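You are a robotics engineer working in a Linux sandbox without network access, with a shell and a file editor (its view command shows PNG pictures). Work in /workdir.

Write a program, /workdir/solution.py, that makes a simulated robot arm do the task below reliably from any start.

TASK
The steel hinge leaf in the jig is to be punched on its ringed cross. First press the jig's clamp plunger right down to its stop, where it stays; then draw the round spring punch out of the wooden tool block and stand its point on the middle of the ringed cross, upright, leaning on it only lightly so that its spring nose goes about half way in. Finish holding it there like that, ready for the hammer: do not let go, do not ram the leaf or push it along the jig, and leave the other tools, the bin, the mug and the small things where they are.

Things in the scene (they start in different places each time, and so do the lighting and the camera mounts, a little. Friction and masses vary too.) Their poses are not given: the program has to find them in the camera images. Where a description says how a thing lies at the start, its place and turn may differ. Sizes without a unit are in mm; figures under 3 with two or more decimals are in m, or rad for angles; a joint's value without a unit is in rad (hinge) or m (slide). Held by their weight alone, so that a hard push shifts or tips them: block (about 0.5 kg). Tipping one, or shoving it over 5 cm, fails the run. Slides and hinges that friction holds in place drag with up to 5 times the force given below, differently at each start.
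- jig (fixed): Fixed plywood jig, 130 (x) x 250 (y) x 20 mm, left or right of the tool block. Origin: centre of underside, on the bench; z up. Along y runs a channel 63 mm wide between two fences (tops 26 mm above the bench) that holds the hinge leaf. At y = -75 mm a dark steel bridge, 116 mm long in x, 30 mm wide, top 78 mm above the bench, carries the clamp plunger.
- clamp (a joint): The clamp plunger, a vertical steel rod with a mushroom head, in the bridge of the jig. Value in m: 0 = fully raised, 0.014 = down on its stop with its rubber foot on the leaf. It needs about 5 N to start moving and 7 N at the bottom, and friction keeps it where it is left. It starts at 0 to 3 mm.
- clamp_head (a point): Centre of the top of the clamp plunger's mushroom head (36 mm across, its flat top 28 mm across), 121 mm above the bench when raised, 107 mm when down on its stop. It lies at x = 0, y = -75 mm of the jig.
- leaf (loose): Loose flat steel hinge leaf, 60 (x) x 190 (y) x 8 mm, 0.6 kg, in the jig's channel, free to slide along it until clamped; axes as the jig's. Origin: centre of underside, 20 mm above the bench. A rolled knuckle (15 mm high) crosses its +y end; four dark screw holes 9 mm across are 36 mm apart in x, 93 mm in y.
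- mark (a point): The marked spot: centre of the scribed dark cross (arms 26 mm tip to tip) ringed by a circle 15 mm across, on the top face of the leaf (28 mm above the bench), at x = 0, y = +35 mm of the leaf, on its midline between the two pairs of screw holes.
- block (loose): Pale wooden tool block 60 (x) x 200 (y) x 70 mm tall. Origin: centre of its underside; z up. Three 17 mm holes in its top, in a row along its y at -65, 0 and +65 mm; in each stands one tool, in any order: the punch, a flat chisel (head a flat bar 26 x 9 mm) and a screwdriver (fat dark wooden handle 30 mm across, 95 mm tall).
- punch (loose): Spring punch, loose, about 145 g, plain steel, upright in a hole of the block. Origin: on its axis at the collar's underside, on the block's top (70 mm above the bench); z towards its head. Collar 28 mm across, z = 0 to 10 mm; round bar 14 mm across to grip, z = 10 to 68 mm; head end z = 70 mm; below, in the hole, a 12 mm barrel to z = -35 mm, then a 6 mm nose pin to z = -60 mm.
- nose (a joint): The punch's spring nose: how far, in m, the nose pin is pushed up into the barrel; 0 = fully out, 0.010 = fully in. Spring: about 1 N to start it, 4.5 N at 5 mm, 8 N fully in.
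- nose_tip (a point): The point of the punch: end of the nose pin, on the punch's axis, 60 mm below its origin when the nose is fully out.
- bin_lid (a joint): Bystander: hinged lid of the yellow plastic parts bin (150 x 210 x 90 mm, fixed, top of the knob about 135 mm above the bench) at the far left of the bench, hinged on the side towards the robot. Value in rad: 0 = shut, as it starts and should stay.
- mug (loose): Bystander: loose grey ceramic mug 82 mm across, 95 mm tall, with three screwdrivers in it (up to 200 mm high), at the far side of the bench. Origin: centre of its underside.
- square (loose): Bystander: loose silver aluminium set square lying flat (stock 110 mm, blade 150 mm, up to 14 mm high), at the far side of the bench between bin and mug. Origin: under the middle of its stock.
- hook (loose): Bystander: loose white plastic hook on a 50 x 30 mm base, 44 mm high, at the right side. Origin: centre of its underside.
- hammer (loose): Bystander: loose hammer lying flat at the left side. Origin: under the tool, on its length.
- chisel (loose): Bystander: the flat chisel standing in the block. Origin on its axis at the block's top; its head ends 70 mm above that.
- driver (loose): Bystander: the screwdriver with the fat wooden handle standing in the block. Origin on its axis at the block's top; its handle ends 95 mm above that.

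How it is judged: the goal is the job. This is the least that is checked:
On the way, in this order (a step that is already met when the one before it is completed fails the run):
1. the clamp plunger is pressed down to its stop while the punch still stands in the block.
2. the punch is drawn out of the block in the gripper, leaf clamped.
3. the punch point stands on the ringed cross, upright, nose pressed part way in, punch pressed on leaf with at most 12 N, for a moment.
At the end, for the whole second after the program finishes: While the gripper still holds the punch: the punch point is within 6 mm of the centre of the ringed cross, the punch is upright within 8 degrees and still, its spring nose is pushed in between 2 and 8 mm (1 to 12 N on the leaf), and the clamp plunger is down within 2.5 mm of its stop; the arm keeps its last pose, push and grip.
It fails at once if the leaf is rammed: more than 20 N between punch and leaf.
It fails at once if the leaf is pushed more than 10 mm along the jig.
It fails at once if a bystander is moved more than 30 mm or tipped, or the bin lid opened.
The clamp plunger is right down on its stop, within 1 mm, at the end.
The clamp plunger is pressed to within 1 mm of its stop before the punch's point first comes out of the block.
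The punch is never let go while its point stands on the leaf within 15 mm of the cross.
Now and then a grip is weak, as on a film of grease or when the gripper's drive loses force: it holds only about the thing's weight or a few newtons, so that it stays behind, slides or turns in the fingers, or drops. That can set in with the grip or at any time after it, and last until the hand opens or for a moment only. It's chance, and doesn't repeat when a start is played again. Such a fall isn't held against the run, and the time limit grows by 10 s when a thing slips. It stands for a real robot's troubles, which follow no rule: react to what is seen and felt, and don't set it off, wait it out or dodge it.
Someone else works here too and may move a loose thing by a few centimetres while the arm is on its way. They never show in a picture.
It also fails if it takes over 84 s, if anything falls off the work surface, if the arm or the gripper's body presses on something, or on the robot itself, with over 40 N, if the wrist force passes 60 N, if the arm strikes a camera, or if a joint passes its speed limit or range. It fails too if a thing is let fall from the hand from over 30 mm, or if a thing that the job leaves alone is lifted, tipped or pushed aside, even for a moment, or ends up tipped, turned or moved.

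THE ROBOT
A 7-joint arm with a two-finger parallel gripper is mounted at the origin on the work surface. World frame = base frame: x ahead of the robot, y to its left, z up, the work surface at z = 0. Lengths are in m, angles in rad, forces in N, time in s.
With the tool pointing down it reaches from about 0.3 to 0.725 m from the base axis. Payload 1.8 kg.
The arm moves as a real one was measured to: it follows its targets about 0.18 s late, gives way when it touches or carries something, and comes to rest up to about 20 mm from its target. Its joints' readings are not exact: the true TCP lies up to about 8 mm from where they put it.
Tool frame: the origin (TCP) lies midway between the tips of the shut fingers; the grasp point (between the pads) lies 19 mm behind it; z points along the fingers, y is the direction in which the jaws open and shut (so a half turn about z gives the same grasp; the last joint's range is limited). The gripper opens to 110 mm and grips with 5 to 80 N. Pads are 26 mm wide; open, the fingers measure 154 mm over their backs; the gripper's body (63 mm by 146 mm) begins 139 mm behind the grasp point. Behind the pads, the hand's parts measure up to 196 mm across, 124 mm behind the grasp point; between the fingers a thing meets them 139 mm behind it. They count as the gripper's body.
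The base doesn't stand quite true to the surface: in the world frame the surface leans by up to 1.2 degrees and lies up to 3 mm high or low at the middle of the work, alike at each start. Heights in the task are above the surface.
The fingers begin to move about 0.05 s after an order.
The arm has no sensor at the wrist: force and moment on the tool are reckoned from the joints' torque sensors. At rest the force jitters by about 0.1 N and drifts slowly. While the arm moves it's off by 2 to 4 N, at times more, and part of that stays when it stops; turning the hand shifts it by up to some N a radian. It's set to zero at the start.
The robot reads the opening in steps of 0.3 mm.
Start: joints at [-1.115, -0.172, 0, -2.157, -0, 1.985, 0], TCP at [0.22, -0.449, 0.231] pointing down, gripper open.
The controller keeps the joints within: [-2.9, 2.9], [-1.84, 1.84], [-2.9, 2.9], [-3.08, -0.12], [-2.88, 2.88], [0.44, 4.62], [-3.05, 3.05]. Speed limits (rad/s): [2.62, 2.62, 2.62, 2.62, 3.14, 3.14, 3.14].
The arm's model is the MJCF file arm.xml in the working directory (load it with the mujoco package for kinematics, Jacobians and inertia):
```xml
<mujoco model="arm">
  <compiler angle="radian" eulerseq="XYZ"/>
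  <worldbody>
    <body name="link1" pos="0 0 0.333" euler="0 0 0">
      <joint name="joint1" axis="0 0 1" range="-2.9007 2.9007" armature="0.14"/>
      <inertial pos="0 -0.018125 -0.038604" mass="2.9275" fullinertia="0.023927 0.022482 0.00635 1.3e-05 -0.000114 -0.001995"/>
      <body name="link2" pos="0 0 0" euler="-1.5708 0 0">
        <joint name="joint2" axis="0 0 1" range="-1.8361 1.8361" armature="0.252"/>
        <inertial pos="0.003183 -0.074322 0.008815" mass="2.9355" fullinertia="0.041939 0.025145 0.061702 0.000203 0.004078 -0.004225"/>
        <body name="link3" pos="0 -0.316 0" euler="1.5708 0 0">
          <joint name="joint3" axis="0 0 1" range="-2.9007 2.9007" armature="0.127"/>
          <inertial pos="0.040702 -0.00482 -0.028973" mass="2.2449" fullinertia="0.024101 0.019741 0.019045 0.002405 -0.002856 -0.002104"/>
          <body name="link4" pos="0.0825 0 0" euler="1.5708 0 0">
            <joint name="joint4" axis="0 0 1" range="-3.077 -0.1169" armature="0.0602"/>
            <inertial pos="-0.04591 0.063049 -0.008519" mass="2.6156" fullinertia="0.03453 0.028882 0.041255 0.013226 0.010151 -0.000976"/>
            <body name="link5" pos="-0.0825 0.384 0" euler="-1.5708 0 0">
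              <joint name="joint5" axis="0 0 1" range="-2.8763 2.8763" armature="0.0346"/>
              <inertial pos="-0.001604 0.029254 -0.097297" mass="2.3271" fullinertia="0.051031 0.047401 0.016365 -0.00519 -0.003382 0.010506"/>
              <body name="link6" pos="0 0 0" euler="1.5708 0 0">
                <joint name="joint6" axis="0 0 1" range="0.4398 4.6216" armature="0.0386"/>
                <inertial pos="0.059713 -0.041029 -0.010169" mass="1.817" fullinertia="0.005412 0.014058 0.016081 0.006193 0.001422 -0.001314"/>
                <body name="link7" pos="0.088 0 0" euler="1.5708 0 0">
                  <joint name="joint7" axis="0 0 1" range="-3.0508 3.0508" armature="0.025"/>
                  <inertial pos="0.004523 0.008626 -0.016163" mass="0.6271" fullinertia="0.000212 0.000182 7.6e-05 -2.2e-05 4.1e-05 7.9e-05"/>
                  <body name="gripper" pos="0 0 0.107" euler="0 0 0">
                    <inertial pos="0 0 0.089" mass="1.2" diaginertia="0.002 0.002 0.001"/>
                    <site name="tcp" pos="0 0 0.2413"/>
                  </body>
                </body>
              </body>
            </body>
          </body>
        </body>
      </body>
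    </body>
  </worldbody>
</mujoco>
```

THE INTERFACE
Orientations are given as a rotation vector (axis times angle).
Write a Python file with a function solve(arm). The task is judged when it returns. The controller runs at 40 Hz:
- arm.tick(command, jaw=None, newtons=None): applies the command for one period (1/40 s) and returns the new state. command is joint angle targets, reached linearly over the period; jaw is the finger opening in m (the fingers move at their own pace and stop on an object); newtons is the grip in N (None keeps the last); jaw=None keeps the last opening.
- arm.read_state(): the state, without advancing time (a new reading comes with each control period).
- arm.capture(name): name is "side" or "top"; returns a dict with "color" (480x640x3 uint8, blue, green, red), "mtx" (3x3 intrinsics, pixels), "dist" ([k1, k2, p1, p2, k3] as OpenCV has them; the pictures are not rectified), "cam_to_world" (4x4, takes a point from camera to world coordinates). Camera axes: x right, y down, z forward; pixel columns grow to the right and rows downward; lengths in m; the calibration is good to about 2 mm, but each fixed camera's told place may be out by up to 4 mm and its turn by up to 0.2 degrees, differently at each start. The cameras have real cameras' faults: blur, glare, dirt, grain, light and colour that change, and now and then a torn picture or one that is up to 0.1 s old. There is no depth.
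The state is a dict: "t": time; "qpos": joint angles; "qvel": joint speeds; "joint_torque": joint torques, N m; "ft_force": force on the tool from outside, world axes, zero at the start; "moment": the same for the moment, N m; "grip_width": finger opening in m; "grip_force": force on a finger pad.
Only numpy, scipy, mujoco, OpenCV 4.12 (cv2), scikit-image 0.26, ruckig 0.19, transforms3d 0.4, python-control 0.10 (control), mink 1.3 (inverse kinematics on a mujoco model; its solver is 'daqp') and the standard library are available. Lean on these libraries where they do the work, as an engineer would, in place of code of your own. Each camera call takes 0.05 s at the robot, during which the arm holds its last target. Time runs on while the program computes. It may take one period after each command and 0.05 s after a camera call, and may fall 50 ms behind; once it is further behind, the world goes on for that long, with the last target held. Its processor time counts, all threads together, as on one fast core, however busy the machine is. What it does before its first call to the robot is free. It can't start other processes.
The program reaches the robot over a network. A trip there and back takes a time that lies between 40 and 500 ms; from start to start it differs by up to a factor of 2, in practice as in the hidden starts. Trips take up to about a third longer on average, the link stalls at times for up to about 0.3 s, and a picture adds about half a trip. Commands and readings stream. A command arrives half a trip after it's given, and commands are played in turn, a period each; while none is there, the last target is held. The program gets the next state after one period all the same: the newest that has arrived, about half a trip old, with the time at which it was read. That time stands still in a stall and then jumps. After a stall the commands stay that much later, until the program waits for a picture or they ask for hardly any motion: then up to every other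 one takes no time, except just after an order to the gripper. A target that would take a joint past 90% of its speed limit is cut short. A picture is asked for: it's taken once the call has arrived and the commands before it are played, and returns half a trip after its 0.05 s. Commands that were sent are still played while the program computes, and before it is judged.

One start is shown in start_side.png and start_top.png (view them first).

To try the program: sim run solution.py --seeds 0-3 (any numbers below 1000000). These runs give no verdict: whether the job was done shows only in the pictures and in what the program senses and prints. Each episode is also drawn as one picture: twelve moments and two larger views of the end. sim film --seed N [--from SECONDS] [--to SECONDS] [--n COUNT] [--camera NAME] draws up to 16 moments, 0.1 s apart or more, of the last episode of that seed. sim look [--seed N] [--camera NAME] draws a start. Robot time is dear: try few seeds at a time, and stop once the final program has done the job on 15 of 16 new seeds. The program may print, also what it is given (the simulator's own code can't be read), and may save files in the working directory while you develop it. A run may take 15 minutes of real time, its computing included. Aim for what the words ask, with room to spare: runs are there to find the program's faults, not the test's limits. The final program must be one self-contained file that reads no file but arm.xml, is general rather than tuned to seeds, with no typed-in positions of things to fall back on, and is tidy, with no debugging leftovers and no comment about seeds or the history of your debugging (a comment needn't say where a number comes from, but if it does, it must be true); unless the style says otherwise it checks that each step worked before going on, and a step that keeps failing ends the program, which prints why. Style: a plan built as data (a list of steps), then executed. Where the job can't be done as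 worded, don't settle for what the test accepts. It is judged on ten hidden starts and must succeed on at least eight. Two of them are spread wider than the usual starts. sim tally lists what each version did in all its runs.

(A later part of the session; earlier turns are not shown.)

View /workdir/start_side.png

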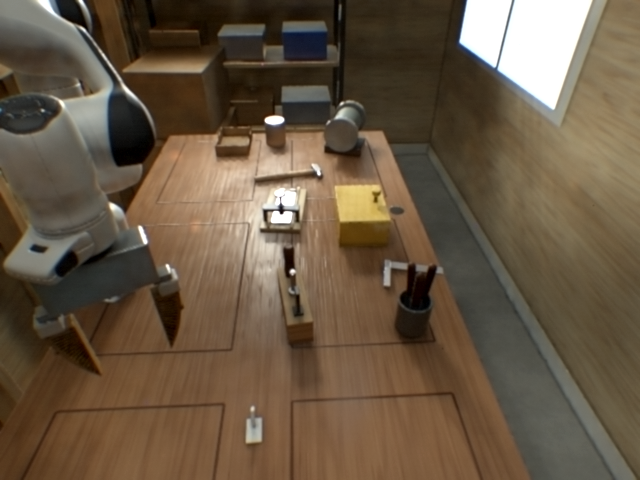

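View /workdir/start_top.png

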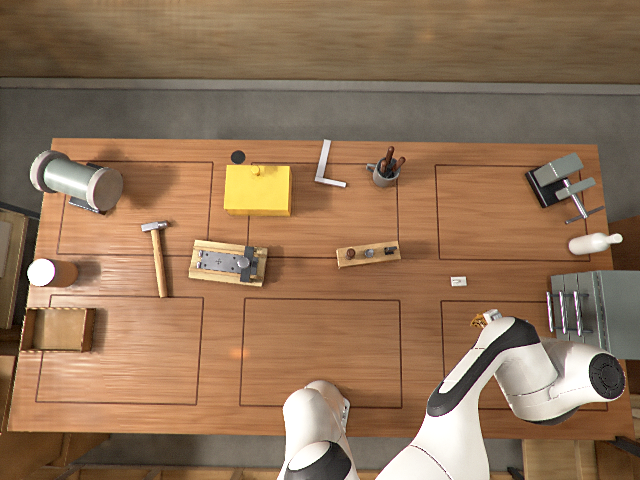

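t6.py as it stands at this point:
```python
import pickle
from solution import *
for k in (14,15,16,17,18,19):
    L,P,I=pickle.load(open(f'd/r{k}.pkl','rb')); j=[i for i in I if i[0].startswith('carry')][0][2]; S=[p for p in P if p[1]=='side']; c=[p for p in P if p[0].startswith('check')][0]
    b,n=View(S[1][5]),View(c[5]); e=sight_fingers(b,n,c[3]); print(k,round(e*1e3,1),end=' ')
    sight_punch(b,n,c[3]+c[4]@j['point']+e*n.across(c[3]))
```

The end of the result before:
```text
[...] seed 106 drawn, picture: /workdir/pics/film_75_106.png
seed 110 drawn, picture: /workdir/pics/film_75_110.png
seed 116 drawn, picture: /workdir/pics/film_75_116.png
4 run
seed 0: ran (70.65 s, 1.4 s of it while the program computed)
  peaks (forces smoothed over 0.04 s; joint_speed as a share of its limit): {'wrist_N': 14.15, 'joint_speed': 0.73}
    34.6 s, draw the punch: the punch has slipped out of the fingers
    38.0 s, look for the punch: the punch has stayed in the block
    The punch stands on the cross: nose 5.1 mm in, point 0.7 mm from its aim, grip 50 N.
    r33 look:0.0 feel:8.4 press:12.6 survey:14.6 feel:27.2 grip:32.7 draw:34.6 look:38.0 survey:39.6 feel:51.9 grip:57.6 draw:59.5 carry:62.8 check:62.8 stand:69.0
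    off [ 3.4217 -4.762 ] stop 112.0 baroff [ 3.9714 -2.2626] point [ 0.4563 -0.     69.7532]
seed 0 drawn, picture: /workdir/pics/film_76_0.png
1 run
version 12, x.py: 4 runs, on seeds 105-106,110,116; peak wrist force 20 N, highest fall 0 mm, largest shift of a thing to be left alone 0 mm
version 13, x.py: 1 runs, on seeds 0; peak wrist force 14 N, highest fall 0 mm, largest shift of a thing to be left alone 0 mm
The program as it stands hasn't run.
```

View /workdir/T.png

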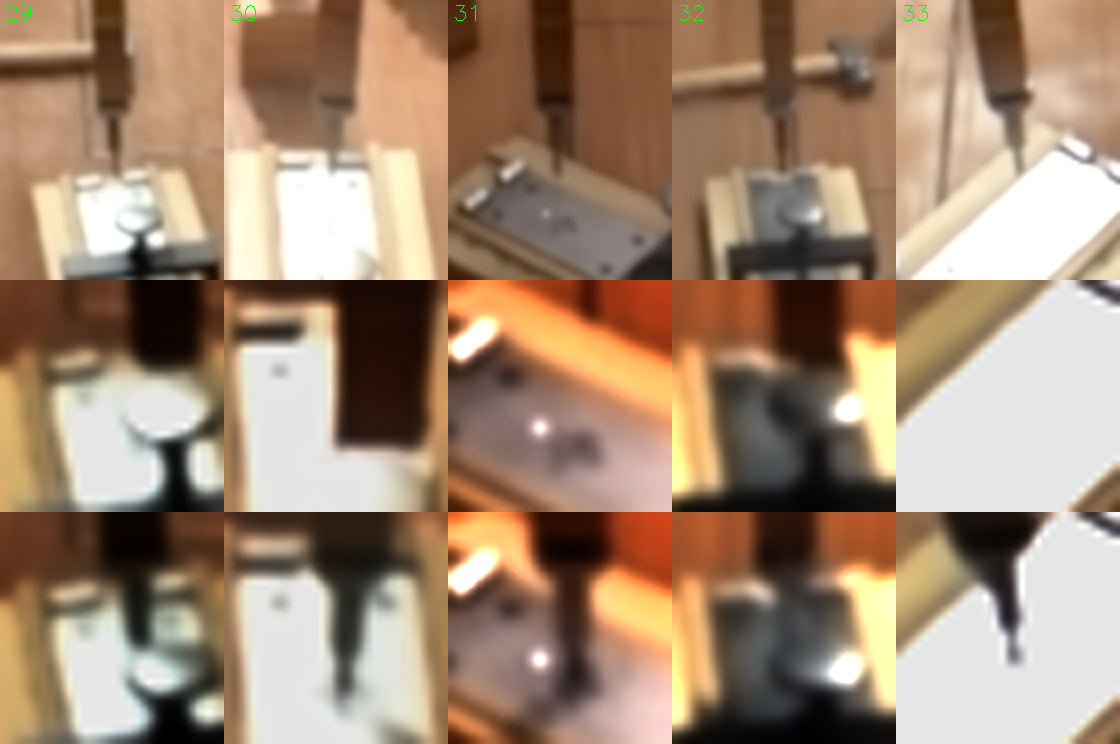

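```bash
cd /workdir; python - <<'E'
import pickle,numpy as np
for k in range(29,34):
    L,P,I=pickle.load(open(f'd/r{k}.pkl','rb')); v=np.abs([l['qvel'] for l in L])/[2.62,2.62,2.62,2.62,3.14,3.14,3.14]; i,j=np.unravel_index(v.argmax(),v.shape); print(k,L[i]['tag'],round(L[i]['t'],1),j+1,v.max(0).round(2))
E
sed -n '1,75p;425,1100p' solution.py | head -c 29000
```

```bash
cd /workdir; awk '/def grip_punch/{f=1} f' solution.py; awk 'length>120{print FILENAME": "FNR}' solution.py; python -m pyflakes solution.py 2>&1 | head
```

```text
29 feel the punch 20.6 1 [0.65 0.45 0.04 0.5  0.02 0.23 0.63]
30 feel the punch 18.8 7 [0.62 0.42 0.03 0.46 0.02 0.22 0.63]
31 feel the punch 21.5 1 [0.88 0.4  0.04 0.25 0.04 0.25 0.63]
32 feel the plunger 2.5 1 [0.67 0.31 0.04 0.28 0.01 0.23 0.63]
33 look for the punch 37.1 1 [0.73 0.43 0.07 0.35 0.01 0.24 0.62]
"""Clamp the hinge leaf, draw the spring punch and stand it on the ringed cross.

The top camera finds the jig and the tool block. The cameras and the joint readings are each out by
more than the job allows, so the fine work is done by touch: the fingers feel where the clamp plunger
is (which ties the picture of the jig to the arm) and where the punch is (which tells where its point
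lies in the hand). The job is the list PLAN at the end of the file.
"""
from collections import Counter, deque, namedtuple
from itertools import product

import cv2
import mink
import mujoco
import numpy as np
from scipy.optimize import minimize
from scipy.spatial.transform import Rotation

cv2.setNumThreads(1)

DT = 1 / 40
UP = np.array([0.0, 0.0, 1.0])

# Sizes of the things, m. Heights are above the bench.
LEAF_TOP = 0.028
BRIDGE_TOP = 0.078
HEAD_RADIUS = 0.018
HEAD_RAISED, HEAD_DOWN = 0.120, 0.107
HEAD_RIM = 0.005                    # from the top of the plunger's head down to its widest part
LEAST_STROKE = 0.011
PLUNGER_MOST_NEWTONS = 35.0
SCREW_HOLES = np.array([[x, y, LEAF_TOP] for x in (-0.018, 0.018) for y in (-0.0465, 0.0465)])
MARK = np.array([0, 0.0035, LEAF_TOP])  # from the middle of the four screw holes
BLOCK_TOP = 0.070
SLOTS = np.array([[0, y, 0] for y in (-0.065, 0, 0.065)])
BAR = 0.014
COLLAR_TOP, COLLAR_RADIUS = 0.080, 0.014
POINT_BELOW_COLLAR = 0.070          # from the collar's top face
PUNCH_PARTS = [(-0.060, -0.035, 0.003), (-0.035, 0, 0.006), (0, 0.010, 0.014), (0.010, 0.070, 0.007)]  # from, to, radius
LYING_SLOPE = np.arctan2(0.014 - 0.007, 0.058)      # a fallen punch rests on its collar and its head
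NOSE_PRELOAD, NOSE_RATE, NOSE_DEPTH = 1.0, 700.0, 0.005

TRAVEL_HEIGHT = 0.26
HOVER = 0.045                       # of the point over the leaf, where the punch is looked at
GRIP_NEWTONS = 50.0
MOST_TRIES = 3
PICK_UP_LEAN = np.radians(45)       # of the hand, on a fallen punch; it leans about as much on the leaf
MOST_EFFORT = 0.22                  # rad of any joint for each 30 mm or 0.1 rad of a move
FINGER_GIVE = 6.6e-5                # m/N along the fingers
FINGER_FLEX = 1.8e-3                # m/N across them, with the punch held crosswise
PAD_GIVE = 0.0005                   # how far the fingertips go on between touching and feeling it clearly


class Failed(Exception):
    """A step did not work; the plan may try again."""


class Lost(Failed):
    """The punch is no longer in the fingers."""


class InBlock(Failed):
    """The lost punch stands in the block."""


class Awkward(Failed):
    """The fallen punch lies where it cannot be taken as it is needed."""



# ---------------------------------------------------------------------------------------- geometry

def place(pose, points):
    """Points given in the planar frame pose = (x, y, yaw), in the world."""
    x, y, yaw = pose
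    c, s = np.cos(yaw), np.sin(yaw)
    return np.linalg.norm(np.subtract(cv2.minMaxLoc(np.nan_to_num(match))[3], reach))


# ------------------------------------------------------------------------------------------- robot

class Robot:
    """Steers the TCP to the target (p, R).

    The arm acts as a soft spring to its joint targets, with damping and dry friction. Each command is
    therefore shifted by the deflection that these, inertia and any wanted push will take up.
    """
    JOINT_STIFFNESS = np.diag([26, 20, 33, 16, 23, 16, 7.0])
    FLANGE_STIFFNESS = np.diag([440, 440, 440, 21, 21, 21.0])
    JOINT_DAMPING = np.diag([3, 4.5, 3.7, 3.7, 2.2, 1.5, 0.75])
    FLANGE_DAMPING = np.diag([49, 49, 49, 2.5, 2.5, 2.5])
    FRICTION = np.array([0.6, 0.8, 0.5, 0.58, 0.5, 0.53, 0.4])
    SAG_NEWTONS, SAG_TORQUE = 3.0, np.array([0, -0.5, 0, -0.27, 0, -0.17, 0])
    LEAST_LAG, MOST_LAG = 4, 18     # periods from a command to the reading of its effect
    CRASH_NEWTONS = 25.0

    def __init__(self, arm):
        self.arm = arm
        self.model = mujoco.MjModel.from_xml_path("arm.xml")
        self.data = mujoco.MjData(self.model)
        self.state = arm.read_state()
        self.command = self.state["qpos"].copy()
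        self.ik = mink.Configuration(self.model, self.command)
        self.tcp_task = mink.FrameTask("tcp", "site", position_cost=1.0, orientation_cost=0.3)
        self.elbow_task = mink.PostureTask(self.model, cost=[0, 0, 0.1, 0, 0, 0, 0])
        self.elbow_task.set_target(np.zeros(7))
        self.limits = [mink.ConfigurationLimit(self.model, min_distance_from_limits=0.06)]
        self.pos, self.rot = self.forward(self.command)
        self.p, self.R = self.pos.copy(), self.rot.copy()
        self.past = deque([self.command] * self.MOST_LAG, self.MOST_LAG)
        self.forces = deque([self.state["ft_force"]], 6)
        self.rub = np.zeros(7)      # share of each joint's friction that is being made up for
        self.trim = np.zeros(7)     # integral torque
        self.fresh = True
        self.jaw, self.newtons, self.push = self.width, 15.0, 0.0

    @property
    def pad(self):
        return self.state["grip_force"]

    @property
    def width(self):
        return self.state["grip_width"]

    @property
    def force(self):
        return np.mean(self.forces, 0)

    def forward(self, q):
        self.data.qpos[:] = q
        mujoco.mj_forward(self.model, self.data)
        return self.data.site_xpos[0].copy(), self.data.site_xmat[0].reshape(3, 3).copy()

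    def hold(self):
        """One period with the last command."""
        before = self.state["t"]
        self.state = self.arm.tick(self.command, self.jaw, self.newtons)
        self.fresh = self.state["t"] > before
        self.pos, self.rot = self.forward(self.state["qpos"])
        self.forces.append(self.state["ft_force"])

    def reach(self, ik, p, R):
        """Brings the joints of ik to the pose, from nearby."""
        self.tcp_task.set_target(mink.SE3.from_rotation_and_translation(mink.SO3.from_matrix(R), p))
        for _ in range(2):
            rate = mink.solve_ik(ik, [self.tcp_task, self.elbow_task], DT, "daqp", 1e-6, limits=self.limits)
            ik.integrate_inplace(rate, DT)
        return ik.q

    def effort(self, poses):
        """Tries out straight moves through the poses: the largest joint step on them, inf if out of reach."""
        ik, (p0, R0), worst = mink.Configuration(self.model, self.ik.q), (self.p, self.R), 0.0
        for p, R in poses:
            angle, pose = path(p0, R0, p, R)
            count = int(max(np.linalg.norm(p - p0) / 0.03, angle / 0.1)) + 1
            for goal, goal_rot in map(pose, np.arange(1, count + 1) / count):
                q0, q = ik.q, self.reach(ik, goal, goal_rot)
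                pos, rot = self.forward(q)
                if np.linalg.norm(pos - goal) > 0.001 or np.abs(rot - goal_rot).max() > 0.01:
                    return np.inf
                worst = max(worst, np.abs(q - q0).max())
            p0, R0 = p, R
        return worst

    def tick(self, yielding=False):
        """One period towards the target. When yielding, the height is left to the contact."""
        q = self.reach(self.ik, self.p, self.R)
        step = q - self.past[-1]

        self.forward(q)
        tcp, flange, inertia = np.zeros((6, 7)), np.zeros((6, 7)), np.zeros(7)
        mujoco.mj_jacSite(self.model, self.data, tcp[:3], tcp[3:], 0)
        mujoco.mj_jacBody(self.model, self.data, flange[:3], flange[3:], self.model.nbody - 1)
        mujoco.mj_mulM(self.model, self.data, inertia, (step - self.past[-1] + self.past[-2]) / DT ** 2)
        stiffness = self.JOINT_STIFFNESS + flange.T @ self.FLANGE_STIFFNESS @ flange
        damping = self.JOINT_DAMPING + flange.T @ self.FLANGE_DAMPING @ flange

        # The error is taken to the nearest recent target, so that mere lateness is not corrected.
        errors = np.array(self.past)[:-self.LEAST_LAG] - self.state["qpos"]
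        error = errors[np.einsum("ij,jk,ik->i", errors, stiffness, errors).argmin()]
        if yielding:
            error = error - np.linalg.pinv(tcp)[:, 2] * (tcp[2] @ error)
        error = np.clip(error, -0.02, 0.02)
        speed = np.linalg.norm(tcp[:3] @ (q - self.past[0])) / (self.MOST_LAG * DT)
        self.rub = np.clip(self.rub + step / 0.0005 + 1500 * DT * error * self.fresh, -1, 1)
        self.trim += self.fresh * 0.7 * DT * stiffness @ error / (1 + (speed / 0.05) ** 2)
        self.past.append(q)

        torque = (inertia + damping @ step / DT + self.FRICTION * self.rub + self.trim
                  + self.SAG_TORQUE + (self.SAG_NEWTONS - self.push) * tcp[2])
        self.command = q + 0.5 * error + np.linalg.solve(stiffness, torque)
        self.hold()

    def rest(self, seconds):
        for _ in range(round(seconds / DT)):
            self.hold()

    def stop(self):
        """Takes the target back to where the hand is."""
        self.move(self.pos, guard=False)

    def move(self, p, R=None, speed=0.35, spin=1.0, watch=None, guard=True):
        """A smooth straight move at these mean speeds; any push fades out. watch() may raise Failed."""
        push, force, length = self.push, self.force, np.linalg.norm(p - self.p)
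        angle, pose = path(self.p, self.R, p, self.R if R is None else R)
        periods = int(max(length / speed, angle / spin, 2.4 * length ** 0.5, 0.8 * angle ** 0.5, push / 40, 0.3) / DT)
        for u in np.arange(1, periods + 1) / periods:
            u = u ** 3 * (10 - 15 * u + 6 * u * u)
            self.p, self.R = pose(u)
            self.push = (1 - u) * push
            self.tick()
            if watch:
                watch()
            if guard and np.linalg.norm(self.force - force) > self.CRASH_NEWTONS + push:
                raise Failed("the hand ran into something")

    def settle(self, within=0.0015, watch=None):
        """Waits, for a limited time, until the hand rests at its target."""
        for i in range(round(1.5 / DT)):
            self.tick()
            if watch:
                watch()
            still = self.fresh and np.abs(self.state["qvel"]).max() < 0.015
            if i >= 6 and still and np.linalg.norm(self.pos - self.p) < within:
                return

    def creep(self, direction, speed, distance, done):
        """Goes straight on until done() holds; False if the distance is used up first."""
        while not done():
            if distance < 0:
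                return False
            self.p = self.p + speed * DT * direction * self.fresh
            distance -= speed * DT * self.fresh
            self.tick()
        return True

    def set_jaw(self, opening):
        self.jaw = opening
        for _ in range(round(1.0 / DT)):
            self.hold()
            if abs(self.width - opening) < 0.0015:
                return

    def close_until_touch(self, speed):
        """Closes slowly with the arm at rest. Gives the opening at which a pad first feels something."""
        self.jaw = clear = self.width
        for _ in range(round((self.width / speed + 2) / DT)):
            if self.pad > 0.004:
                return (clear + self.width) / 2
            clear = self.width
            if clear < 0.5 * BAR:
                break
            self.jaw = max(self.jaw - speed * DT * self.fresh, 0.0)
            self.hold()
        raise Failed("the fingers found nothing between them")

    def look(self, camera, shots=3):
        return View([self.arm.capture(camera) for _ in range(shots)])


# ----------------------------------------------------------------------------------------- the job

def nose_force(travel, give):
    """The force on the leaf when the hand has gone this far past contact, in a grip of this give (m/N)."""
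    return np.clip(travel / give, 0, np.maximum(NOSE_PRELOAD + NOSE_RATE * travel, 0) / (1 + NOSE_RATE * give))


def nose_contact(heights, forces, expected, doubt, give):
    """The height at which the spring nose met the leaf, and how much the force has risen since.

    The reading wanders as the arm moves, so it is its changes that are matched: to the jump of the
    spring's preload and the ramp that follows. The expected height, good to `doubt`, is weighed in.
    """
    levels = np.arange(heights[0], heights.min() - 0.001, -0.0003)
    read = np.interp(-levels, -np.minimum.accumulate(heights), forces)
    wander = read - nose_force(levels[:, None] - np.maximum(levels, heights.min()), give)
    misfit = np.square((wander[:, 2:] - wander[:, :-2]) / 0.5).sum(1)
    early = (levels - expected) / doubt
    best = np.argmin(misfit + np.minimum(early, 4) ** 2)    # a slip can make the contact early, never late
    return levels[best], forces[-3:].mean() - read[max(best - 3, 0):best + 1].mean()


class Job:
    """The steps of the job, and what they have found out."""

    def __init__(self, robot):
        self.robot = robot
        self.leaf = self.head_seen = None   # from the top camera
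        self.block = self.slot = None       # likewise
        self.top_view = self.side_view = None
        self.bearing = None                 # of the arm, while those views were taken
        self.fallen = None                  # pose and floor of the punch, if it lies on the bench
        self.head = None                    # by touch, as the joints read it
        self.stop_height = None             # likewise: the plunger's top on its stop
        self.side_shift = None              # of the side camera's picture against the joints' reading
        self.bar = None                     # by touch: the punch in the block
        self.point = None                   # the punch's point in the tool frame
        self.doubt = None                   # how well its height is known
        self.slipped = False                # whether the punch has moved since its place in the hand was felt
        self.stance = None                  # the hand's orientation over the jig

    def felt(self, seen):
        """Where the joints will read a place that the top camera gives.

        The difference is known at the plunger; most of it is the arm's, and turns with it.
        """
        difference = at(self.head - self.head_seen, self.stop_height - HEAD_DOWN)
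        return seen + turned(UP, azimuth(seen) - azimuth(self.head_seen)) @ difference

    def rise(self, z=TRAVEL_HEIGHT):
        if self.robot.p[2] < z - 0.04:
            self.robot.move(at(self.robot.p, z))

    def nothing_touched(self):
        if self.robot.pad > 0.3:
            raise Failed("a finger met something on the way down")

    def still_held(self):
        if self.robot.width < 0.5 * BAR:
            raise Lost("the punch has slipped out of the fingers")

    def firmly_held(self):
        self.still_held()
        if self.robot.pad < 0.5 * GRIP_NEWTONS:
            raise Failed("the grip is weak")

    def look_at_bench(self):
        self.top_view, self.side_view = self.robot.look("top"), self.robot.look("side")
        self.leaf, self.head_seen = find_jig(self.top_view, HEAD_RAISED)
        self.block = find_block(self.top_view, self.leaf)

    def clear_view(self):
        self.bearing = 1.4 if self.bearing else -1.4
        self.stand_aside()

    def feel_plunger(self):
        """Pinching the fixed head draws the soft arm onto its middle, along the jaws; twice, crosswise."""
        robot, opening = self.robot, 0.074
        self.rise(0.2)
        robot.jaw, robot.newtons = opening, 15.0
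        square = azimuth(self.side_view.across(at(self.head_seen, 0)))
        yaws = same_grasp(square + np.pi / 2, azimuth(self.head_seen)), square
        robot.move(at(self.head_seen, 0.22), down(yaws[0]))
        robot.move(at(self.head_seen, HEAD_RAISED - 0.02), speed=0.09, watch=self.nothing_touched)
        axes, reaches = [], []
        for yaw in yaws:
            if axes:
                robot.move(robot.p, down(yaw))
            robot.settle(0.003)
            robot.close_until_touch(0.06)
            while robot.jaw > 1.2 * HEAD_RADIUS:
                robot.jaw -= 0.04 * DT
                robot.hold()
            robot.rest(0.25)
            width, middle, axis = robot.width, robot.pos - 0.015 * robot.rot[:, 2], robot.rot[:2, 1]
            robot.set_jaw(opening)
            if not 0.029 < width < 2 * HEAD_RADIUS + 0.001:
                raise Failed(f"the fingers shut to {width * 1e3:.0f} mm, which is not the plunger's head")
            axes.append(axis)
            reaches.append(axis @ middle[:2])
        self.head = np.linalg.solve(axes, reaches)

    def press_plunger(self):
        """Pushes ever harder until, after a full stroke, more force no longer moves the plunger."""
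        robot = self.robot
        robot.move(at(self.head, HEAD_RAISED + 0.017), speed=0.08)
        robot.settle(0.003)
        robot.set_jaw(0.0)
        self.side_shift = sight_fingers(self.side_view, robot.look("side"), robot.pos)
        if not robot.creep(-UP, 0.015, 0.045, lambda: robot.pad > 0.05):
            raise Failed("the fingertips did not meet the plunger")
        top, idle = robot.pos[2], robot.forces[0][2]
        level, level_load, load, seated = top, 0.0, 0.0, False
        while not seated and load < PLUNGER_MOST_NEWTONS + 10 and robot.push < 70:
            robot.p = at(robot.p, max(robot.p[2] - 0.015 * DT, top - 0.014))
            robot.push += 11 * DT * robot.fresh
            robot.tick(yielding=True)
            load = robot.state["ft_force"][2] - idle
            height = robot.pos[2] + FINGER_GIVE * load
            if height < level - 0.0004:
                level, level_load = height, load
            stroke_done = top - height > LEAST_STROKE - 0.001
            stalled = load > level_load + 8
            # Beyond the most that it can drag, only the stop holds it; it may have been down already.
            overloaded = load > PLUNGER_MOST_NEWTONS + 8
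            seated = stroke_done and (stalled or overloaded) or overloaded and height < HEAD_DOWN + 0.007
        robot.move(at(self.head, top + 0.01))
        if not seated:
            raise Failed(f"the plunger went down {(top - height) * 1e3:.1f} mm under {load:.0f} N")
        self.stop_height = height

    def stand_aside(self):
        self.rise(0.2)
        self.robot.move(at(0.44 * heading(self.bearing), TRAVEL_HEIGHT), down(self.bearing))
        self.robot.settle(0.01)

    def survey(self):
        """With the arm out of the top camera's way, finds everything anew: things may have been moved."""
        side = np.sign(azimuth(self.leaf) - azimuth(self.block))
        self.bearing = side * np.clip(max(side * azimuth(self.head), side * azimuth(self.leaf)) + 0.6, 1.15, 1.4)
        self.stand_aside()
        self.top_view, self.side_view = self.robot.look("top"), self.robot.look("side")
        self.leaf, head = find_jig(self.top_view, HEAD_DOWN)
        self.head_seen = (self.head_seen + head) / 2
        self.block = find_block(self.top_view, self.leaf)
        self.slot = find_punch(self.top_view, self.block)

    def feel_punch(self):
        """Touches the bar with one pad from two sides, diagonal to the row to keep clear of its neighbours."""
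        robot, opening, aside = self.robot, 0.064, 0.011
        guess = self.felt(at(self.slot, COLLAR_TOP + 0.017))
        across = same_grasp(self.block[2] + np.pi / 2, azimuth(guess))
        yaws = across + np.copysign(1, across - azimuth(guess)) * np.array([np.pi / 4, -np.pi / 4])
        # The hand stands off towards the base, so it is known which pad will touch.
        outwards = [down(yaw)[:, 1] * np.sign(down(yaw)[:, 1] @ down(across)[:, 1])
                    * np.sign(down(across)[:2, 1] @ guess[:2]) for yaw in yaws]
        robot.jaw, robot.newtons = opening, 15.0
        robot.move(at(guess - aside * outwards[0], 0.24), down(yaws[0]))
        robot.move(at(robot.p, 0.185))
        robot.settle(0.003)
        if block_shift(self.side_view, robot.look("side"), self.block) > 1.5:
            raise Failed("the block has been moved")

        reaches = []
        for yaw, out in zip(yaws, outwards):
            robot.move(guess - aside * out, down(yaw), speed=0.08, watch=self.nothing_touched)
            robot.settle(0.002)
            width = robot.close_until_touch(0.03)
            if not reaches:         # that touch has nudged the punch in its hole: take a lighter one
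                robot.jaw = width + 0.001
                robot.rest(0.35)
                width = robot.close_until_touch(0.007)
            reaches.append(out @ (robot.pos - 0.02 * robot.rot[:, 2]) + (width - BAR) / 2)
            robot.set_jaw(opening)
        self.bar = np.linalg.solve(np.array(outwards)[:, :2], reaches)
        if np.linalg.norm(self.bar - guess[:2]) > 0.016:
            raise Failed("the punch is not where it was seen")

    def grip_punch(self):
        """Sets the fingertips down on the collar, so that the punch cannot be pushed up in the grip."""
        robot = self.robot
        robot.jaw = 0.045
        robot.move(at(self.bar, self.felt(at(self.slot, COLLAR_TOP))[2] + 0.010), watch=self.nothing_touched)
        robot.settle(0.001)
        robot.set_jaw(BAR + 0.007)
        if not robot.creep(-UP, 0.012, 0.026, lambda: robot.pad > 0.5):
            raise Failed("the fingertips did not meet the collar")
        collar = robot.pos[2] + PAD_GIVE
        robot.move(at(self.bar, collar))
        robot.settle(0.001)
        self.close_on_bar()
        self.point = robot.rot.T @ (at(self.bar, collar - POINT_BELOW_COLLAR) - robot.pos) * [1, 0, 1]
        self.doubt, self.slipped = 0.0007, False
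        # With the jaws along the side camera's line of sight, any slip shows in its picture.
        self.stance = down(azimuth(self.side_view.across(at(self.leaf, 0))))

    def close_on_bar(self):
        """Grips; a grip that feels weak is opened and taken again."""
        robot = self.robot
        for _ in range(MOST_TRIES):
            robot.jaw, robot.newtons = 0.0, GRIP_NEWTONS
            robot.rest(0.5)
            if not 0.5 * BAR < robot.width < BAR + 0.001:
                raise Failed(f"the fingers shut to {robot.width * 1e3:.0f} mm, which is not the punch's bar")
            if robot.pad > 0.5 * GRIP_NEWTONS:
                return
            print(f"The grip holds with only {robot.pad:.0f} N; taking it again.")
            robot.set_jaw(BAR + 0.016)
        raise Failed("the grip stays weak")

    def draw_punch(self):
        robot = self.robot
        seat = robot.p
        try:
            robot.move(seat + 0.07 * UP, speed=0.06, watch=self.firmly_held)
        except Failed:
            robot.stop()
            self.still_held()
            robot.move(seat, speed=0.06, watch=self.still_held)     # back into its hole before letting go
            robot.settle(0.003)
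            raise
        robot.move(at(robot.p, TRAVEL_HEIGHT), watch=self.still_held)

    def with_point_at(self, place_felt):
        """The TCP's place that puts the punch's point there."""
        return place_felt - self.stance @ self.point

    def carry_punch(self):
        robot = self.robot
        over = self.with_point_at(self.felt(place(self.leaf, MARK)) + HOVER * UP)
        robot.move(at(over, max(robot.p[2], over[2])), self.stance, watch=self.still_held)
        robot.move(over, watch=self.still_held)
        robot.settle(0.003, self.still_held)

    def check_punch(self):
        """Looks at the punch from the side. The aim by touch stands unless the punch has slipped."""
        robot = self.robot
        mark = self.felt(place(self.leaf, MARK))
        across = self.side_view.across(mark)
        # The side camera was tied to the arm at the plunger; the arm's own error turns on the way here.
        drift = mark - place(self.leaf, MARK) - at(self.head - self.head_seen, self.stop_height - HEAD_DOWN)
        believed = robot.pos + robot.rot @ self.point + self.side_shift * across - drift
        quality, right, lean = sight_punch(self.side_view, robot.look("side"), believed)
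        self.still_held()
        if quality > 0.8 and (lean or abs(right) > 0.005):
            self.slipped = True
        if self.slipped and quality > 0.6:
            print(f"The point is {right * 1e3:.0f} mm aside, the punch leans {np.degrees(lean):.0f} degrees; correcting.")
            free = np.cross(UP, self.stance[:, 1])      # the level direction in which the pads let it slip
            self.point = self.point + self.stance.T @ free * right / (free @ across)
            self.stance = turned(np.cross(free, UP), lean / (free @ across)) @ self.stance
            robot.move(self.with_point_at(mark + HOVER * UP), self.stance, watch=self.still_held)

    def stand_punch(self):
        """Feels its way down onto the leaf and stops with the nose half way in."""
        robot, trace = self.robot, []
        mark = self.felt(place(self.leaf, MARK))
        goal = self.with_point_at(mark)
        give = FINGER_GIVE + FINGER_FLEX * (1 - self.stance[2, 2] ** 2)

        def rise_in_force():
            self.still_held()
            aside = np.linalg.norm((robot.pos + robot.rot @ self.point - mark)[:2])
            trace.append((robot.pos[2], robot.state["ft_force"][2], aside))
            return robot.force[2] - np.median(np.array(trace)[12:, 1]) if len(trace) > 20 else 0.0

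        def contact():
            heights, forces, asides = np.array(trace[12:]).T
            height, load = nose_contact(heights, forces, goal[2], self.doubt, give)
            return height, load, asides[np.abs(heights - height).argmin()]

        def nose_depth(height, load):
            """From the travel past contact; the softer the grip, the more from the force that is read."""
            share = give / (give + 1 / NOSE_RATE)
            return ((1 - share) * nose_force(height - robot.pos[2], give) + share * load - NOSE_PRELOAD) / NOSE_RATE

        def nose_in():
            rise = rise_in_force()
            if len(trace) <= 20 or rise < 2.0 and robot.pos[2] > goal[2] - 0.003:
                return False
            height, load, _ = contact()
            return rise > 7.0 or load > 1.5 and nose_depth(height, load) > NOSE_DEPTH - 0.0012   # it runs on a little

        start = goal + (0.009 + self.doubt) * UP
        if robot.creep(-UP, 0.03, robot.p[2] - start[2] - 0.004, lambda: rise_in_force() > 4.0):
            self.has_slid(robot.pos[2] + NOSE_DEPTH - goal[2], 0.003)
        robot.move(start)
        robot.settle(0.001, self.still_held)
        trace.clear()
        if not robot.creep(-UP, 0.006, 0.028 + 5 * self.doubt, nose_in):
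            raise Failed("the punch's point did not meet the leaf")
        height, load, aside = contact()
        if height - goal[2] > 0.003 and not self.slipped:
            self.has_slid(height - goal[2], 0.001)
        robot.rest(0.6)
        self.still_held()
        depth = nose_depth(height, load)
        report = f"nose {depth * 1e3:.1f} mm in, point {aside * 1e3:.1f} mm from its aim, grip {robot.pad:.0f} N"
        if abs(depth - NOSE_DEPTH) > 0.002 or aside > 0.002:
            raise Failed(report)
        print(f"The punch stands on the cross: {report}.")

    def has_slid(self, by, doubt):
        self.point = self.point - self.stance.T @ UP * by
        self.doubt, self.slipped = doubt, True
        raise Failed(f"the punch has slid {by * 1e3:.0f} mm down in the grip")

    def look_for_punch(self):
        """After the punch was lost: it lies on the bench, or it has stayed in the block."""
        self.stand_aside()
        view = self.robot.look("top")
        self.fallen = find_fallen_punch(self.top_view, view, self.leaf, self.bearing)
        if self.fallen is None:
            if np.linalg.norm(find_punch(view, find_block(view, self.leaf)) - self.slot) > 0.03:
                raise Failed("the punch is not to be seen")
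            raise InBlock("the punch has stayed in the block")

    def lying(self, pose, floor):
        """Of a punch that lies at this pose: the place to grip it, its point, and its axis towards the head."""
        axis = np.cos(LYING_SLOPE) * heading(pose[2]) - np.sin(LYING_SLOPE) * UP
        origin = self.felt(at(pose, floor + 0.014)) - 0.010 * axis[2] * UP
        return origin + 0.040 * axis, origin - 0.060 * axis, axis

    def ways_in(self, grasp, axis, lean):
        """Ways down to a lying punch that are in reach and keep the hand clear, each a list of poses."""
        hand = np.vstack([grid((-0.013, 0.013), (-0.04, 0, 0.04), z) for z in np.arange(0, -0.13, -0.02)]
                         + [grid((-0.035, 0.035), (-0.1, -0.05, 0, 0.05, 0.1), z) for z in (-0.14, -0.17, -0.2)])
        above = at(grasp * min(1, 0.62 / np.hypot(*grasp[:2])), TRAVEL_HEIGHT)
        for yaw in (azimuth(axis), azimuth(-axis)):
            R = turned(np.cross(UP, heading(azimuth(axis))), lean) @ down(yaw)
            body = grasp + hand @ R.T
            on_block, on_bridge = abs(local(self.block, body)), abs(local(at(self.head, self.leaf[2]), body))
            hits = ((on_block[:, 0] < 0.04) & (on_block[:, 1] < 0.11) & (body[:, 2] < 0.18)
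                    | (on_bridge[:, 0] < 0.06) & (on_bridg
```

```text
    def grip_punch(self):
        """Sets the fingertips down on the collar, so that the punch cannot be pushed up in the grip."""
        robot = self.robot
        robot.jaw = 0.045
        robot.move(at(self.bar, self.felt(at(self.slot, COLLAR_TOP))[2] + 0.010), watch=self.nothing_touched)
        robot.settle(0.001)
        robot.set_jaw(BAR + 0.007)
        if not robot.creep(-UP, 0.012, 0.026, lambda: robot.pad > 0.5):
            raise Failed("the fingertips did not meet the collar")
        collar = robot.pos[2] + PAD_GIVE
        robot.move(at(self.bar, collar))
        robot.settle(0.001)
        self.close_on_bar()
        self.point = robot.rot.T @ (at(self.bar, collar - POINT_BELOW_COLLAR) - robot.pos) * [1, 0, 1]
        self.doubt, self.slipped = 0.0007, False
        # With the jaws along the side camera's line of sight, any slip shows in its picture.
        self.stance = down(azimuth(self.side_view.across(at(self.leaf, 0))))

    def close_on_bar(self):
        """Grips; a grip that feels weak is opened and taken again."""
        robot = self.robot
        for _ in range(MOST_TRIES):
            robot.jaw, robot.newtons = 0.0, GRIP_NEWTONS
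            robot.rest(0.5)
            if not 0.5 * BAR < robot.width < BAR + 0.001:
                raise Failed(f"the fingers shut to {robot.width * 1e3:.0f} mm, which is not the punch's bar")
            if robot.pad > 0.5 * GRIP_NEWTONS:
                return
            print(f"The grip holds with only {robot.pad:.0f} N; taking it again.")
            robot.set_jaw(BAR + 0.016)
        raise Failed("the grip stays weak")

    def draw_punch(self):
        robot = self.robot
        seat = robot.p
        try:
            robot.move(seat + 0.07 * UP, speed=0.06, watch=self.firmly_held)
        except Failed:
            robot.stop()
            self.still_held()
            robot.move(seat, speed=0.06, watch=self.still_held)     # back into its hole before letting go
            robot.settle(0.003)
            raise
        robot.move(at(robot.p, TRAVEL_HEIGHT), watch=self.still_held)

    def with_point_at(self, place_felt):
        """The TCP's place that puts the punch's point there."""
        return place_felt - self.stance @ self.point

    def carry_punch(self):
        robot = self.robot
        over = self.with_point_at(self.felt(place(self.leaf, MARK)) + HOVER * UP)
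        robot.move(at(over, max(robot.p[2], over[2])), self.stance, watch=self.still_held)
        robot.move(over, watch=self.still_held)
        robot.settle(0.003, self.still_held)

    def check_punch(self):
        """Looks at the punch from the side. The aim by touch stands unless the punch has slipped."""
        robot = self.robot
        mark = self.felt(place(self.leaf, MARK))
        across = self.side_view.across(mark)
        # The side camera was tied to the arm at the plunger; the arm's own error turns on the way here.
        drift = mark - place(self.leaf, MARK) - at(self.head - self.head_seen, self.stop_height - HEAD_DOWN)
        believed = robot.pos + robot.rot @ self.point + self.side_shift * across - drift
        quality, right, lean = sight_punch(self.side_view, robot.look("side"), believed)
        self.still_held()
        if quality > 0.8 and (lean or abs(right) > 0.005):
            self.slipped = True
        if self.slipped and quality > 0.6:
            print(f"The point is {right * 1e3:.0f} mm aside, the punch leans {np.degrees(lean):.0f} degrees; correcting.")
            free = np.cross(UP, self.stance[:, 1])      # the level direction in which the pads let it slip
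            self.point = self.point + self.stance.T @ free * right / (free @ across)
            self.stance = turned(np.cross(free, UP), lean / (free @ across)) @ self.stance
            robot.move(self.with_point_at(mark + HOVER * UP), self.stance, watch=self.still_held)

    def stand_punch(self):
        """Feels its way down onto the leaf and stops with the nose half way in."""
        robot, trace = self.robot, []
        mark = self.felt(place(self.leaf, MARK))
        goal = self.with_point_at(mark)
        give = FINGER_GIVE + FINGER_FLEX * (1 - self.stance[2, 2] ** 2)

        def rise_in_force():
            self.still_held()
            aside = np.linalg.norm((robot.pos + robot.rot @ self.point - mark)[:2])
            trace.append((robot.pos[2], robot.state["ft_force"][2], aside))
            return robot.force[2] - np.median(np.array(trace)[12:, 1]) if len(trace) > 20 else 0.0

        def contact():
            heights, forces, asides = np.array(trace[12:]).T
            height, load = nose_contact(heights, forces, goal[2], self.doubt, give)
            return height, load, asides[np.abs(heights - height).argmin()]

        def nose_depth(height, load):
            """From the travel past contact; the softer the grip, the more from the force that is read."""
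            share = give / (give + 1 / NOSE_RATE)
            return ((1 - share) * nose_force(height - robot.pos[2], give) + share * load - NOSE_PRELOAD) / NOSE_RATE

        def nose_in():
            rise = rise_in_force()
            if len(trace) <= 20 or rise < 2.0 and robot.pos[2] > goal[2] - 0.003:
                return False
            height, load, _ = contact()
            return rise > 7.0 or load > 1.5 and nose_depth(height, load) > NOSE_DEPTH - 0.0012   # it runs on a little

        start = goal + (0.009 + self.doubt) * UP
        if robot.creep(-UP, 0.03, robot.p[2] - start[2] - 0.004, lambda: rise_in_force() > 4.0):
            self.has_slid(robot.pos[2] + NOSE_DEPTH - goal[2], 0.003)
        robot.move(start)
        robot.settle(0.001, self.still_held)
        trace.clear()
        if not robot.creep(-UP, 0.006, 0.028 + 5 * self.doubt, nose_in):
            raise Failed("the punch's point did not meet the leaf")
        height, load, aside = contact()
        if height - goal[2] > 0.003 and not self.slipped:
            self.has_slid(height - goal[2], 0.001)
        robot.rest(0.6)
        self.still_held()
        depth = nose_depth(height, load)
        report = f"nose {depth * 1e3:.1f} mm in, point {aside * 1e3:.1f} mm from its aim, grip {robot.pad:.0f} N"
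        if abs(depth - NOSE_DEPTH) > 0.002 or aside > 0.002:
            raise Failed(report)
        print(f"The punch stands on the cross: {report}.")

    def has_slid(self, by, doubt):
        self.point = self.point - self.stance.T @ UP * by
        self.doubt, self.slipped = doubt, True
        raise Failed(f"the punch has slid {by * 1e3:.0f} mm down in the grip")

    def look_for_punch(self):
        """After the punch was lost: it lies on the bench, or it has stayed in the block."""
        self.stand_aside()
        view = self.robot.look("top")
        self.fallen = find_fallen_punch(self.top_view, view, self.leaf, self.bearing)
        if self.fallen is None:
            if np.linalg.norm(find_punch(view, find_block(view, self.leaf)) - self.slot) > 0.03:
                raise Failed("the punch is not to be seen")
            raise InBlock("the punch has stayed in the block")

    def lying(self, pose, floor):
        """Of a punch that lies at this pose: the place to grip it, its point, and its axis towards the head."""
        axis = np.cos(LYING_SLOPE) * heading(pose[2]) - np.sin(LYING_SLOPE) * UP
        origin = self.felt(at(pose, floor + 0.014)) - 0.010 * axis[2] * UP
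        return origin + 0.040 * axis, origin - 0.060 * axis, axis

    def ways_in(self, grasp, axis, lean):
        """Ways down to a lying punch that are in reach and keep the hand clear, each a list of poses."""
        hand = np.vstack([grid((-0.013, 0.013), (-0.04, 0, 0.04), z) for z in np.arange(0, -0.13, -0.02)]
                         + [grid((-0.035, 0.035), (-0.1, -0.05, 0, 0.05, 0.1), z) for z in (-0.14, -0.17, -0.2)])
        above = at(grasp * min(1, 0.62 / np.hypot(*grasp[:2])), TRAVEL_HEIGHT)
        for yaw in (azimuth(axis), azimuth(-axis)):
            R = turned(np.cross(UP, heading(azimuth(axis))), lean) @ down(yaw)
            body = grasp + hand @ R.T
            on_block, on_bridge = abs(local(self.block, body)), abs(local(at(self.head, self.leaf[2]), body))
            hits = ((on_block[:, 0] < 0.04) & (on_block[:, 1] < 0.11) & (body[:, 2] < 0.18)
                    | (on_bridge[:, 0] < 0.06) & (on_bridge[:, 1] < 0.018) & (body[:, 2] < 0.115))
            if lean:
                hits |= over_jig(self.leaf, body, 0.02) & (body[:, 2] < 0.05)
            way = [(above, down(yaw)), (grasp + 0.12 * UP, R), (grasp, R)]
            if not hits.any() and self.robot.effort(way) < MOST_EFFORT:
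                yield way

    def plan_pick_up(self, pose):
        """The way to a leaning grasp of a punch on the bench, and on to holding it upright; or None."""
        mark = self.felt(place(self.leaf, MARK))
        grasp, _, axis = self.lying(pose, 0.0)
        square = azimuth(self.side_view.across(mark))
        ways = list(self.ways_in(grasp, axis, PICK_UP_LEAN))
        # Best with the fingers square to the side camera's line of sight.
        for fingers in square + np.radians([0, 180, 25, -25, 155, 205, 50, -50]):
            for way in ways:
                (above, _), _, (_, R) = way
                upright = turned(np.cross(UP, heading(pose[2])), -np.arccos(axis[2])) @ R
                stance = turned(UP, fingers - azimuth(upright[:, 2])) @ upright
                over_mark, level = at(mark, TRAVEL_HEIGHT), down(azimuth(stance[:, 1]) + np.pi / 2)
                onward = [way[1], (above, R), (over_mark, level), (over_mark, stance)]
                if self.robot.effort(way + onward + [(mark + 0.09 * UP, stance)]) < MOST_EFFORT:
                    return way, onward
        return None

    def go_down_to(self, way):
        """Follows the way until the fingertips are just clear of what the punch lies on."""
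        robot = self.robot
        for p, R in way[:-1]:
            robot.move(p, R, spin=0.9)
        robot.move(way[-1][0] + 0.02 * UP, speed=0.15)
        robot.settle(0.005)
        pad, idle = robot.pad, robot.force[2]
        if not robot.creep(-UP, 0.025, 0.055, lambda: robot.pad > pad + 0.5 or robot.force[2] > idle + 7):
            raise Failed("the fingertips met nothing on the way down")
        robot.move(at(robot.p, robot.pos[2] + 0.002))
        robot.settle(0.003)

    def take_lying_punch(self, way):
        self.robot.jaw, self.robot.newtons = 0.05 if self.fallen[1] else 0.036, 15.0
        self.go_down_to(way)
        self.robot.close_until_touch(0.06)
        self.close_on_bar()

    def pick_up_punch(self):
        """Takes the fallen punch by its bar with the hand leaning, and turns it upright over the jig."""
        robot, (pose, floor) = self.robot, self.fallen
        plan = None if floor else self.plan_pick_up(pose)
        if plan is None:
            raise Awkward("there is no room to take the punch with the hand leaning")
        way, onward = plan
        self.take_lying_punch(way)
        self.point = robot.rot.T @ (self.lying(pose, floor)[1] - robot.pos) * [1, 0, 1]
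        self.doubt, self.slipped = 0.004, True
        for p, self.stance in onward:
            robot.move(p, self.stance, spin=0.9, watch=self.still_held)

    def lay_punch_clear(self):
        """Takes the fallen punch from straight above and lays it on the open bench near the base."""
        robot = self.robot
        grasp, _, axis = self.lying(*self.fallen)
        for way in self.ways_in(grasp, axis, 0.0):
            for bearing, side in product((0, 0.4, -0.4, 0.8, -0.8), (1, -1)):
                pose = at(0.35 * heading(bearing), bearing + side * np.pi / 2)
                spot = self.lying(pose, 0.0)[0]
                R = turned(UP, pose[2] - azimuth(axis)) @ way[-1][1]
                onward = [way[1], (at(way[0][0], 0.22), way[0][1]), (at(spot, 0.22), R), (spot, R)]
                if robot.effort(way + onward) < MOST_EFFORT and self.plan_pick_up(pose):
                    self.take_lying_punch(way)
                    self.go_down_to(onward)
                    self.still_held()
                    robot.set_jaw(0.045)
                    return
        raise Failed("the fallen punch lies where the hand cannot take it")

    def back_off(self):
        """Before a step is tried again: comes to rest and gives the fingers room, unless they carry the punch."""
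        robot = self.robot
        robot.stop()
        holding = robot.jaw == 0 and robot.width > 0.5 * BAR
        in_block = self.bar is not None and np.linalg.norm(robot.p - at(self.bar, COLLAR_TOP)) < 0.02
        on_bench = robot.p[2] < 0.06
        if holding and not in_block and not on_bench:
            robot.move(robot.p + 0.02 * UP, guard=False)
        else:
            robot.set_jaw(max(robot.jaw, 0.045))


# Each step: what it does, the step that follows it, and where to take up again if it fails.
Step = namedtuple("Step", "name action then otherwise")

PLAN = [
    Step("look at the bench", Job.look_at_bench, "feel the plunger", "clear the view"),
    Step("feel the plunger", Job.feel_plunger, "press the plunger", "feel the plunger"),
    Step("press the plunger", Job.press_plunger, "survey", "press the plunger"),
    Step("survey", Job.survey, "feel the punch", "survey"),
    Step("feel the punch", Job.feel_punch, "grip the punch", "survey"),
    Step("grip the punch", Job.grip_punch, "draw the punch", "survey"),
    Step("draw the punch", Job.draw_punch, "carry the punch", "grip the punch"),
    Step("carry the punch", Job.carry_punch, "check the punch", "carry the punch"),
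    Step("check the punch", Job.check_punch, "stand the punch", "carry the punch"),
    Step("stand the punch", Job.stand_punch, None, "carry the punch"),
    # Only after trouble:
    Step("clear the view", Job.clear_view, "look at the bench", "look at the bench"),
    Step("look for the punch", Job.look_for_punch, "pick the punch up", "look for the punch"),
    Step("pick the punch up", Job.pick_up_punch, "carry the punch", "look for the punch"),
    Step("lay the punch clear", Job.lay_punch_clear, "look for the punch", "look for the punch"),
]
# Troubles that call for the same step wherever they arise.
REMEDIES = {Lost: "look for the punch", InBlock: "survey", Awkward: "lay the punch clear"}


def solve(arm):
    job = Job(Robot(arm))
    steps = {step.name: step for step in PLAN}
    failures = Counter()
    name = PLAN[0].name
    while name:
        step = steps[name]
        try:
            step.action(job)
            name = step.then
        except Failed as trouble:
            print(f"{job.robot.state['t']:.1f} s, {step.name}: {trouble}")
            job.back_off()
            failures[step.name] += 1
            if failures[step.name] == MOST_TRIES:
                print(f"Giving up: '{step.name}' has failed {MOST_TRIES} times.")
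                return
            name = REMEDIES.get(type(trouble), step.otherwise)
solution.py: 38
solution.py: 856
```

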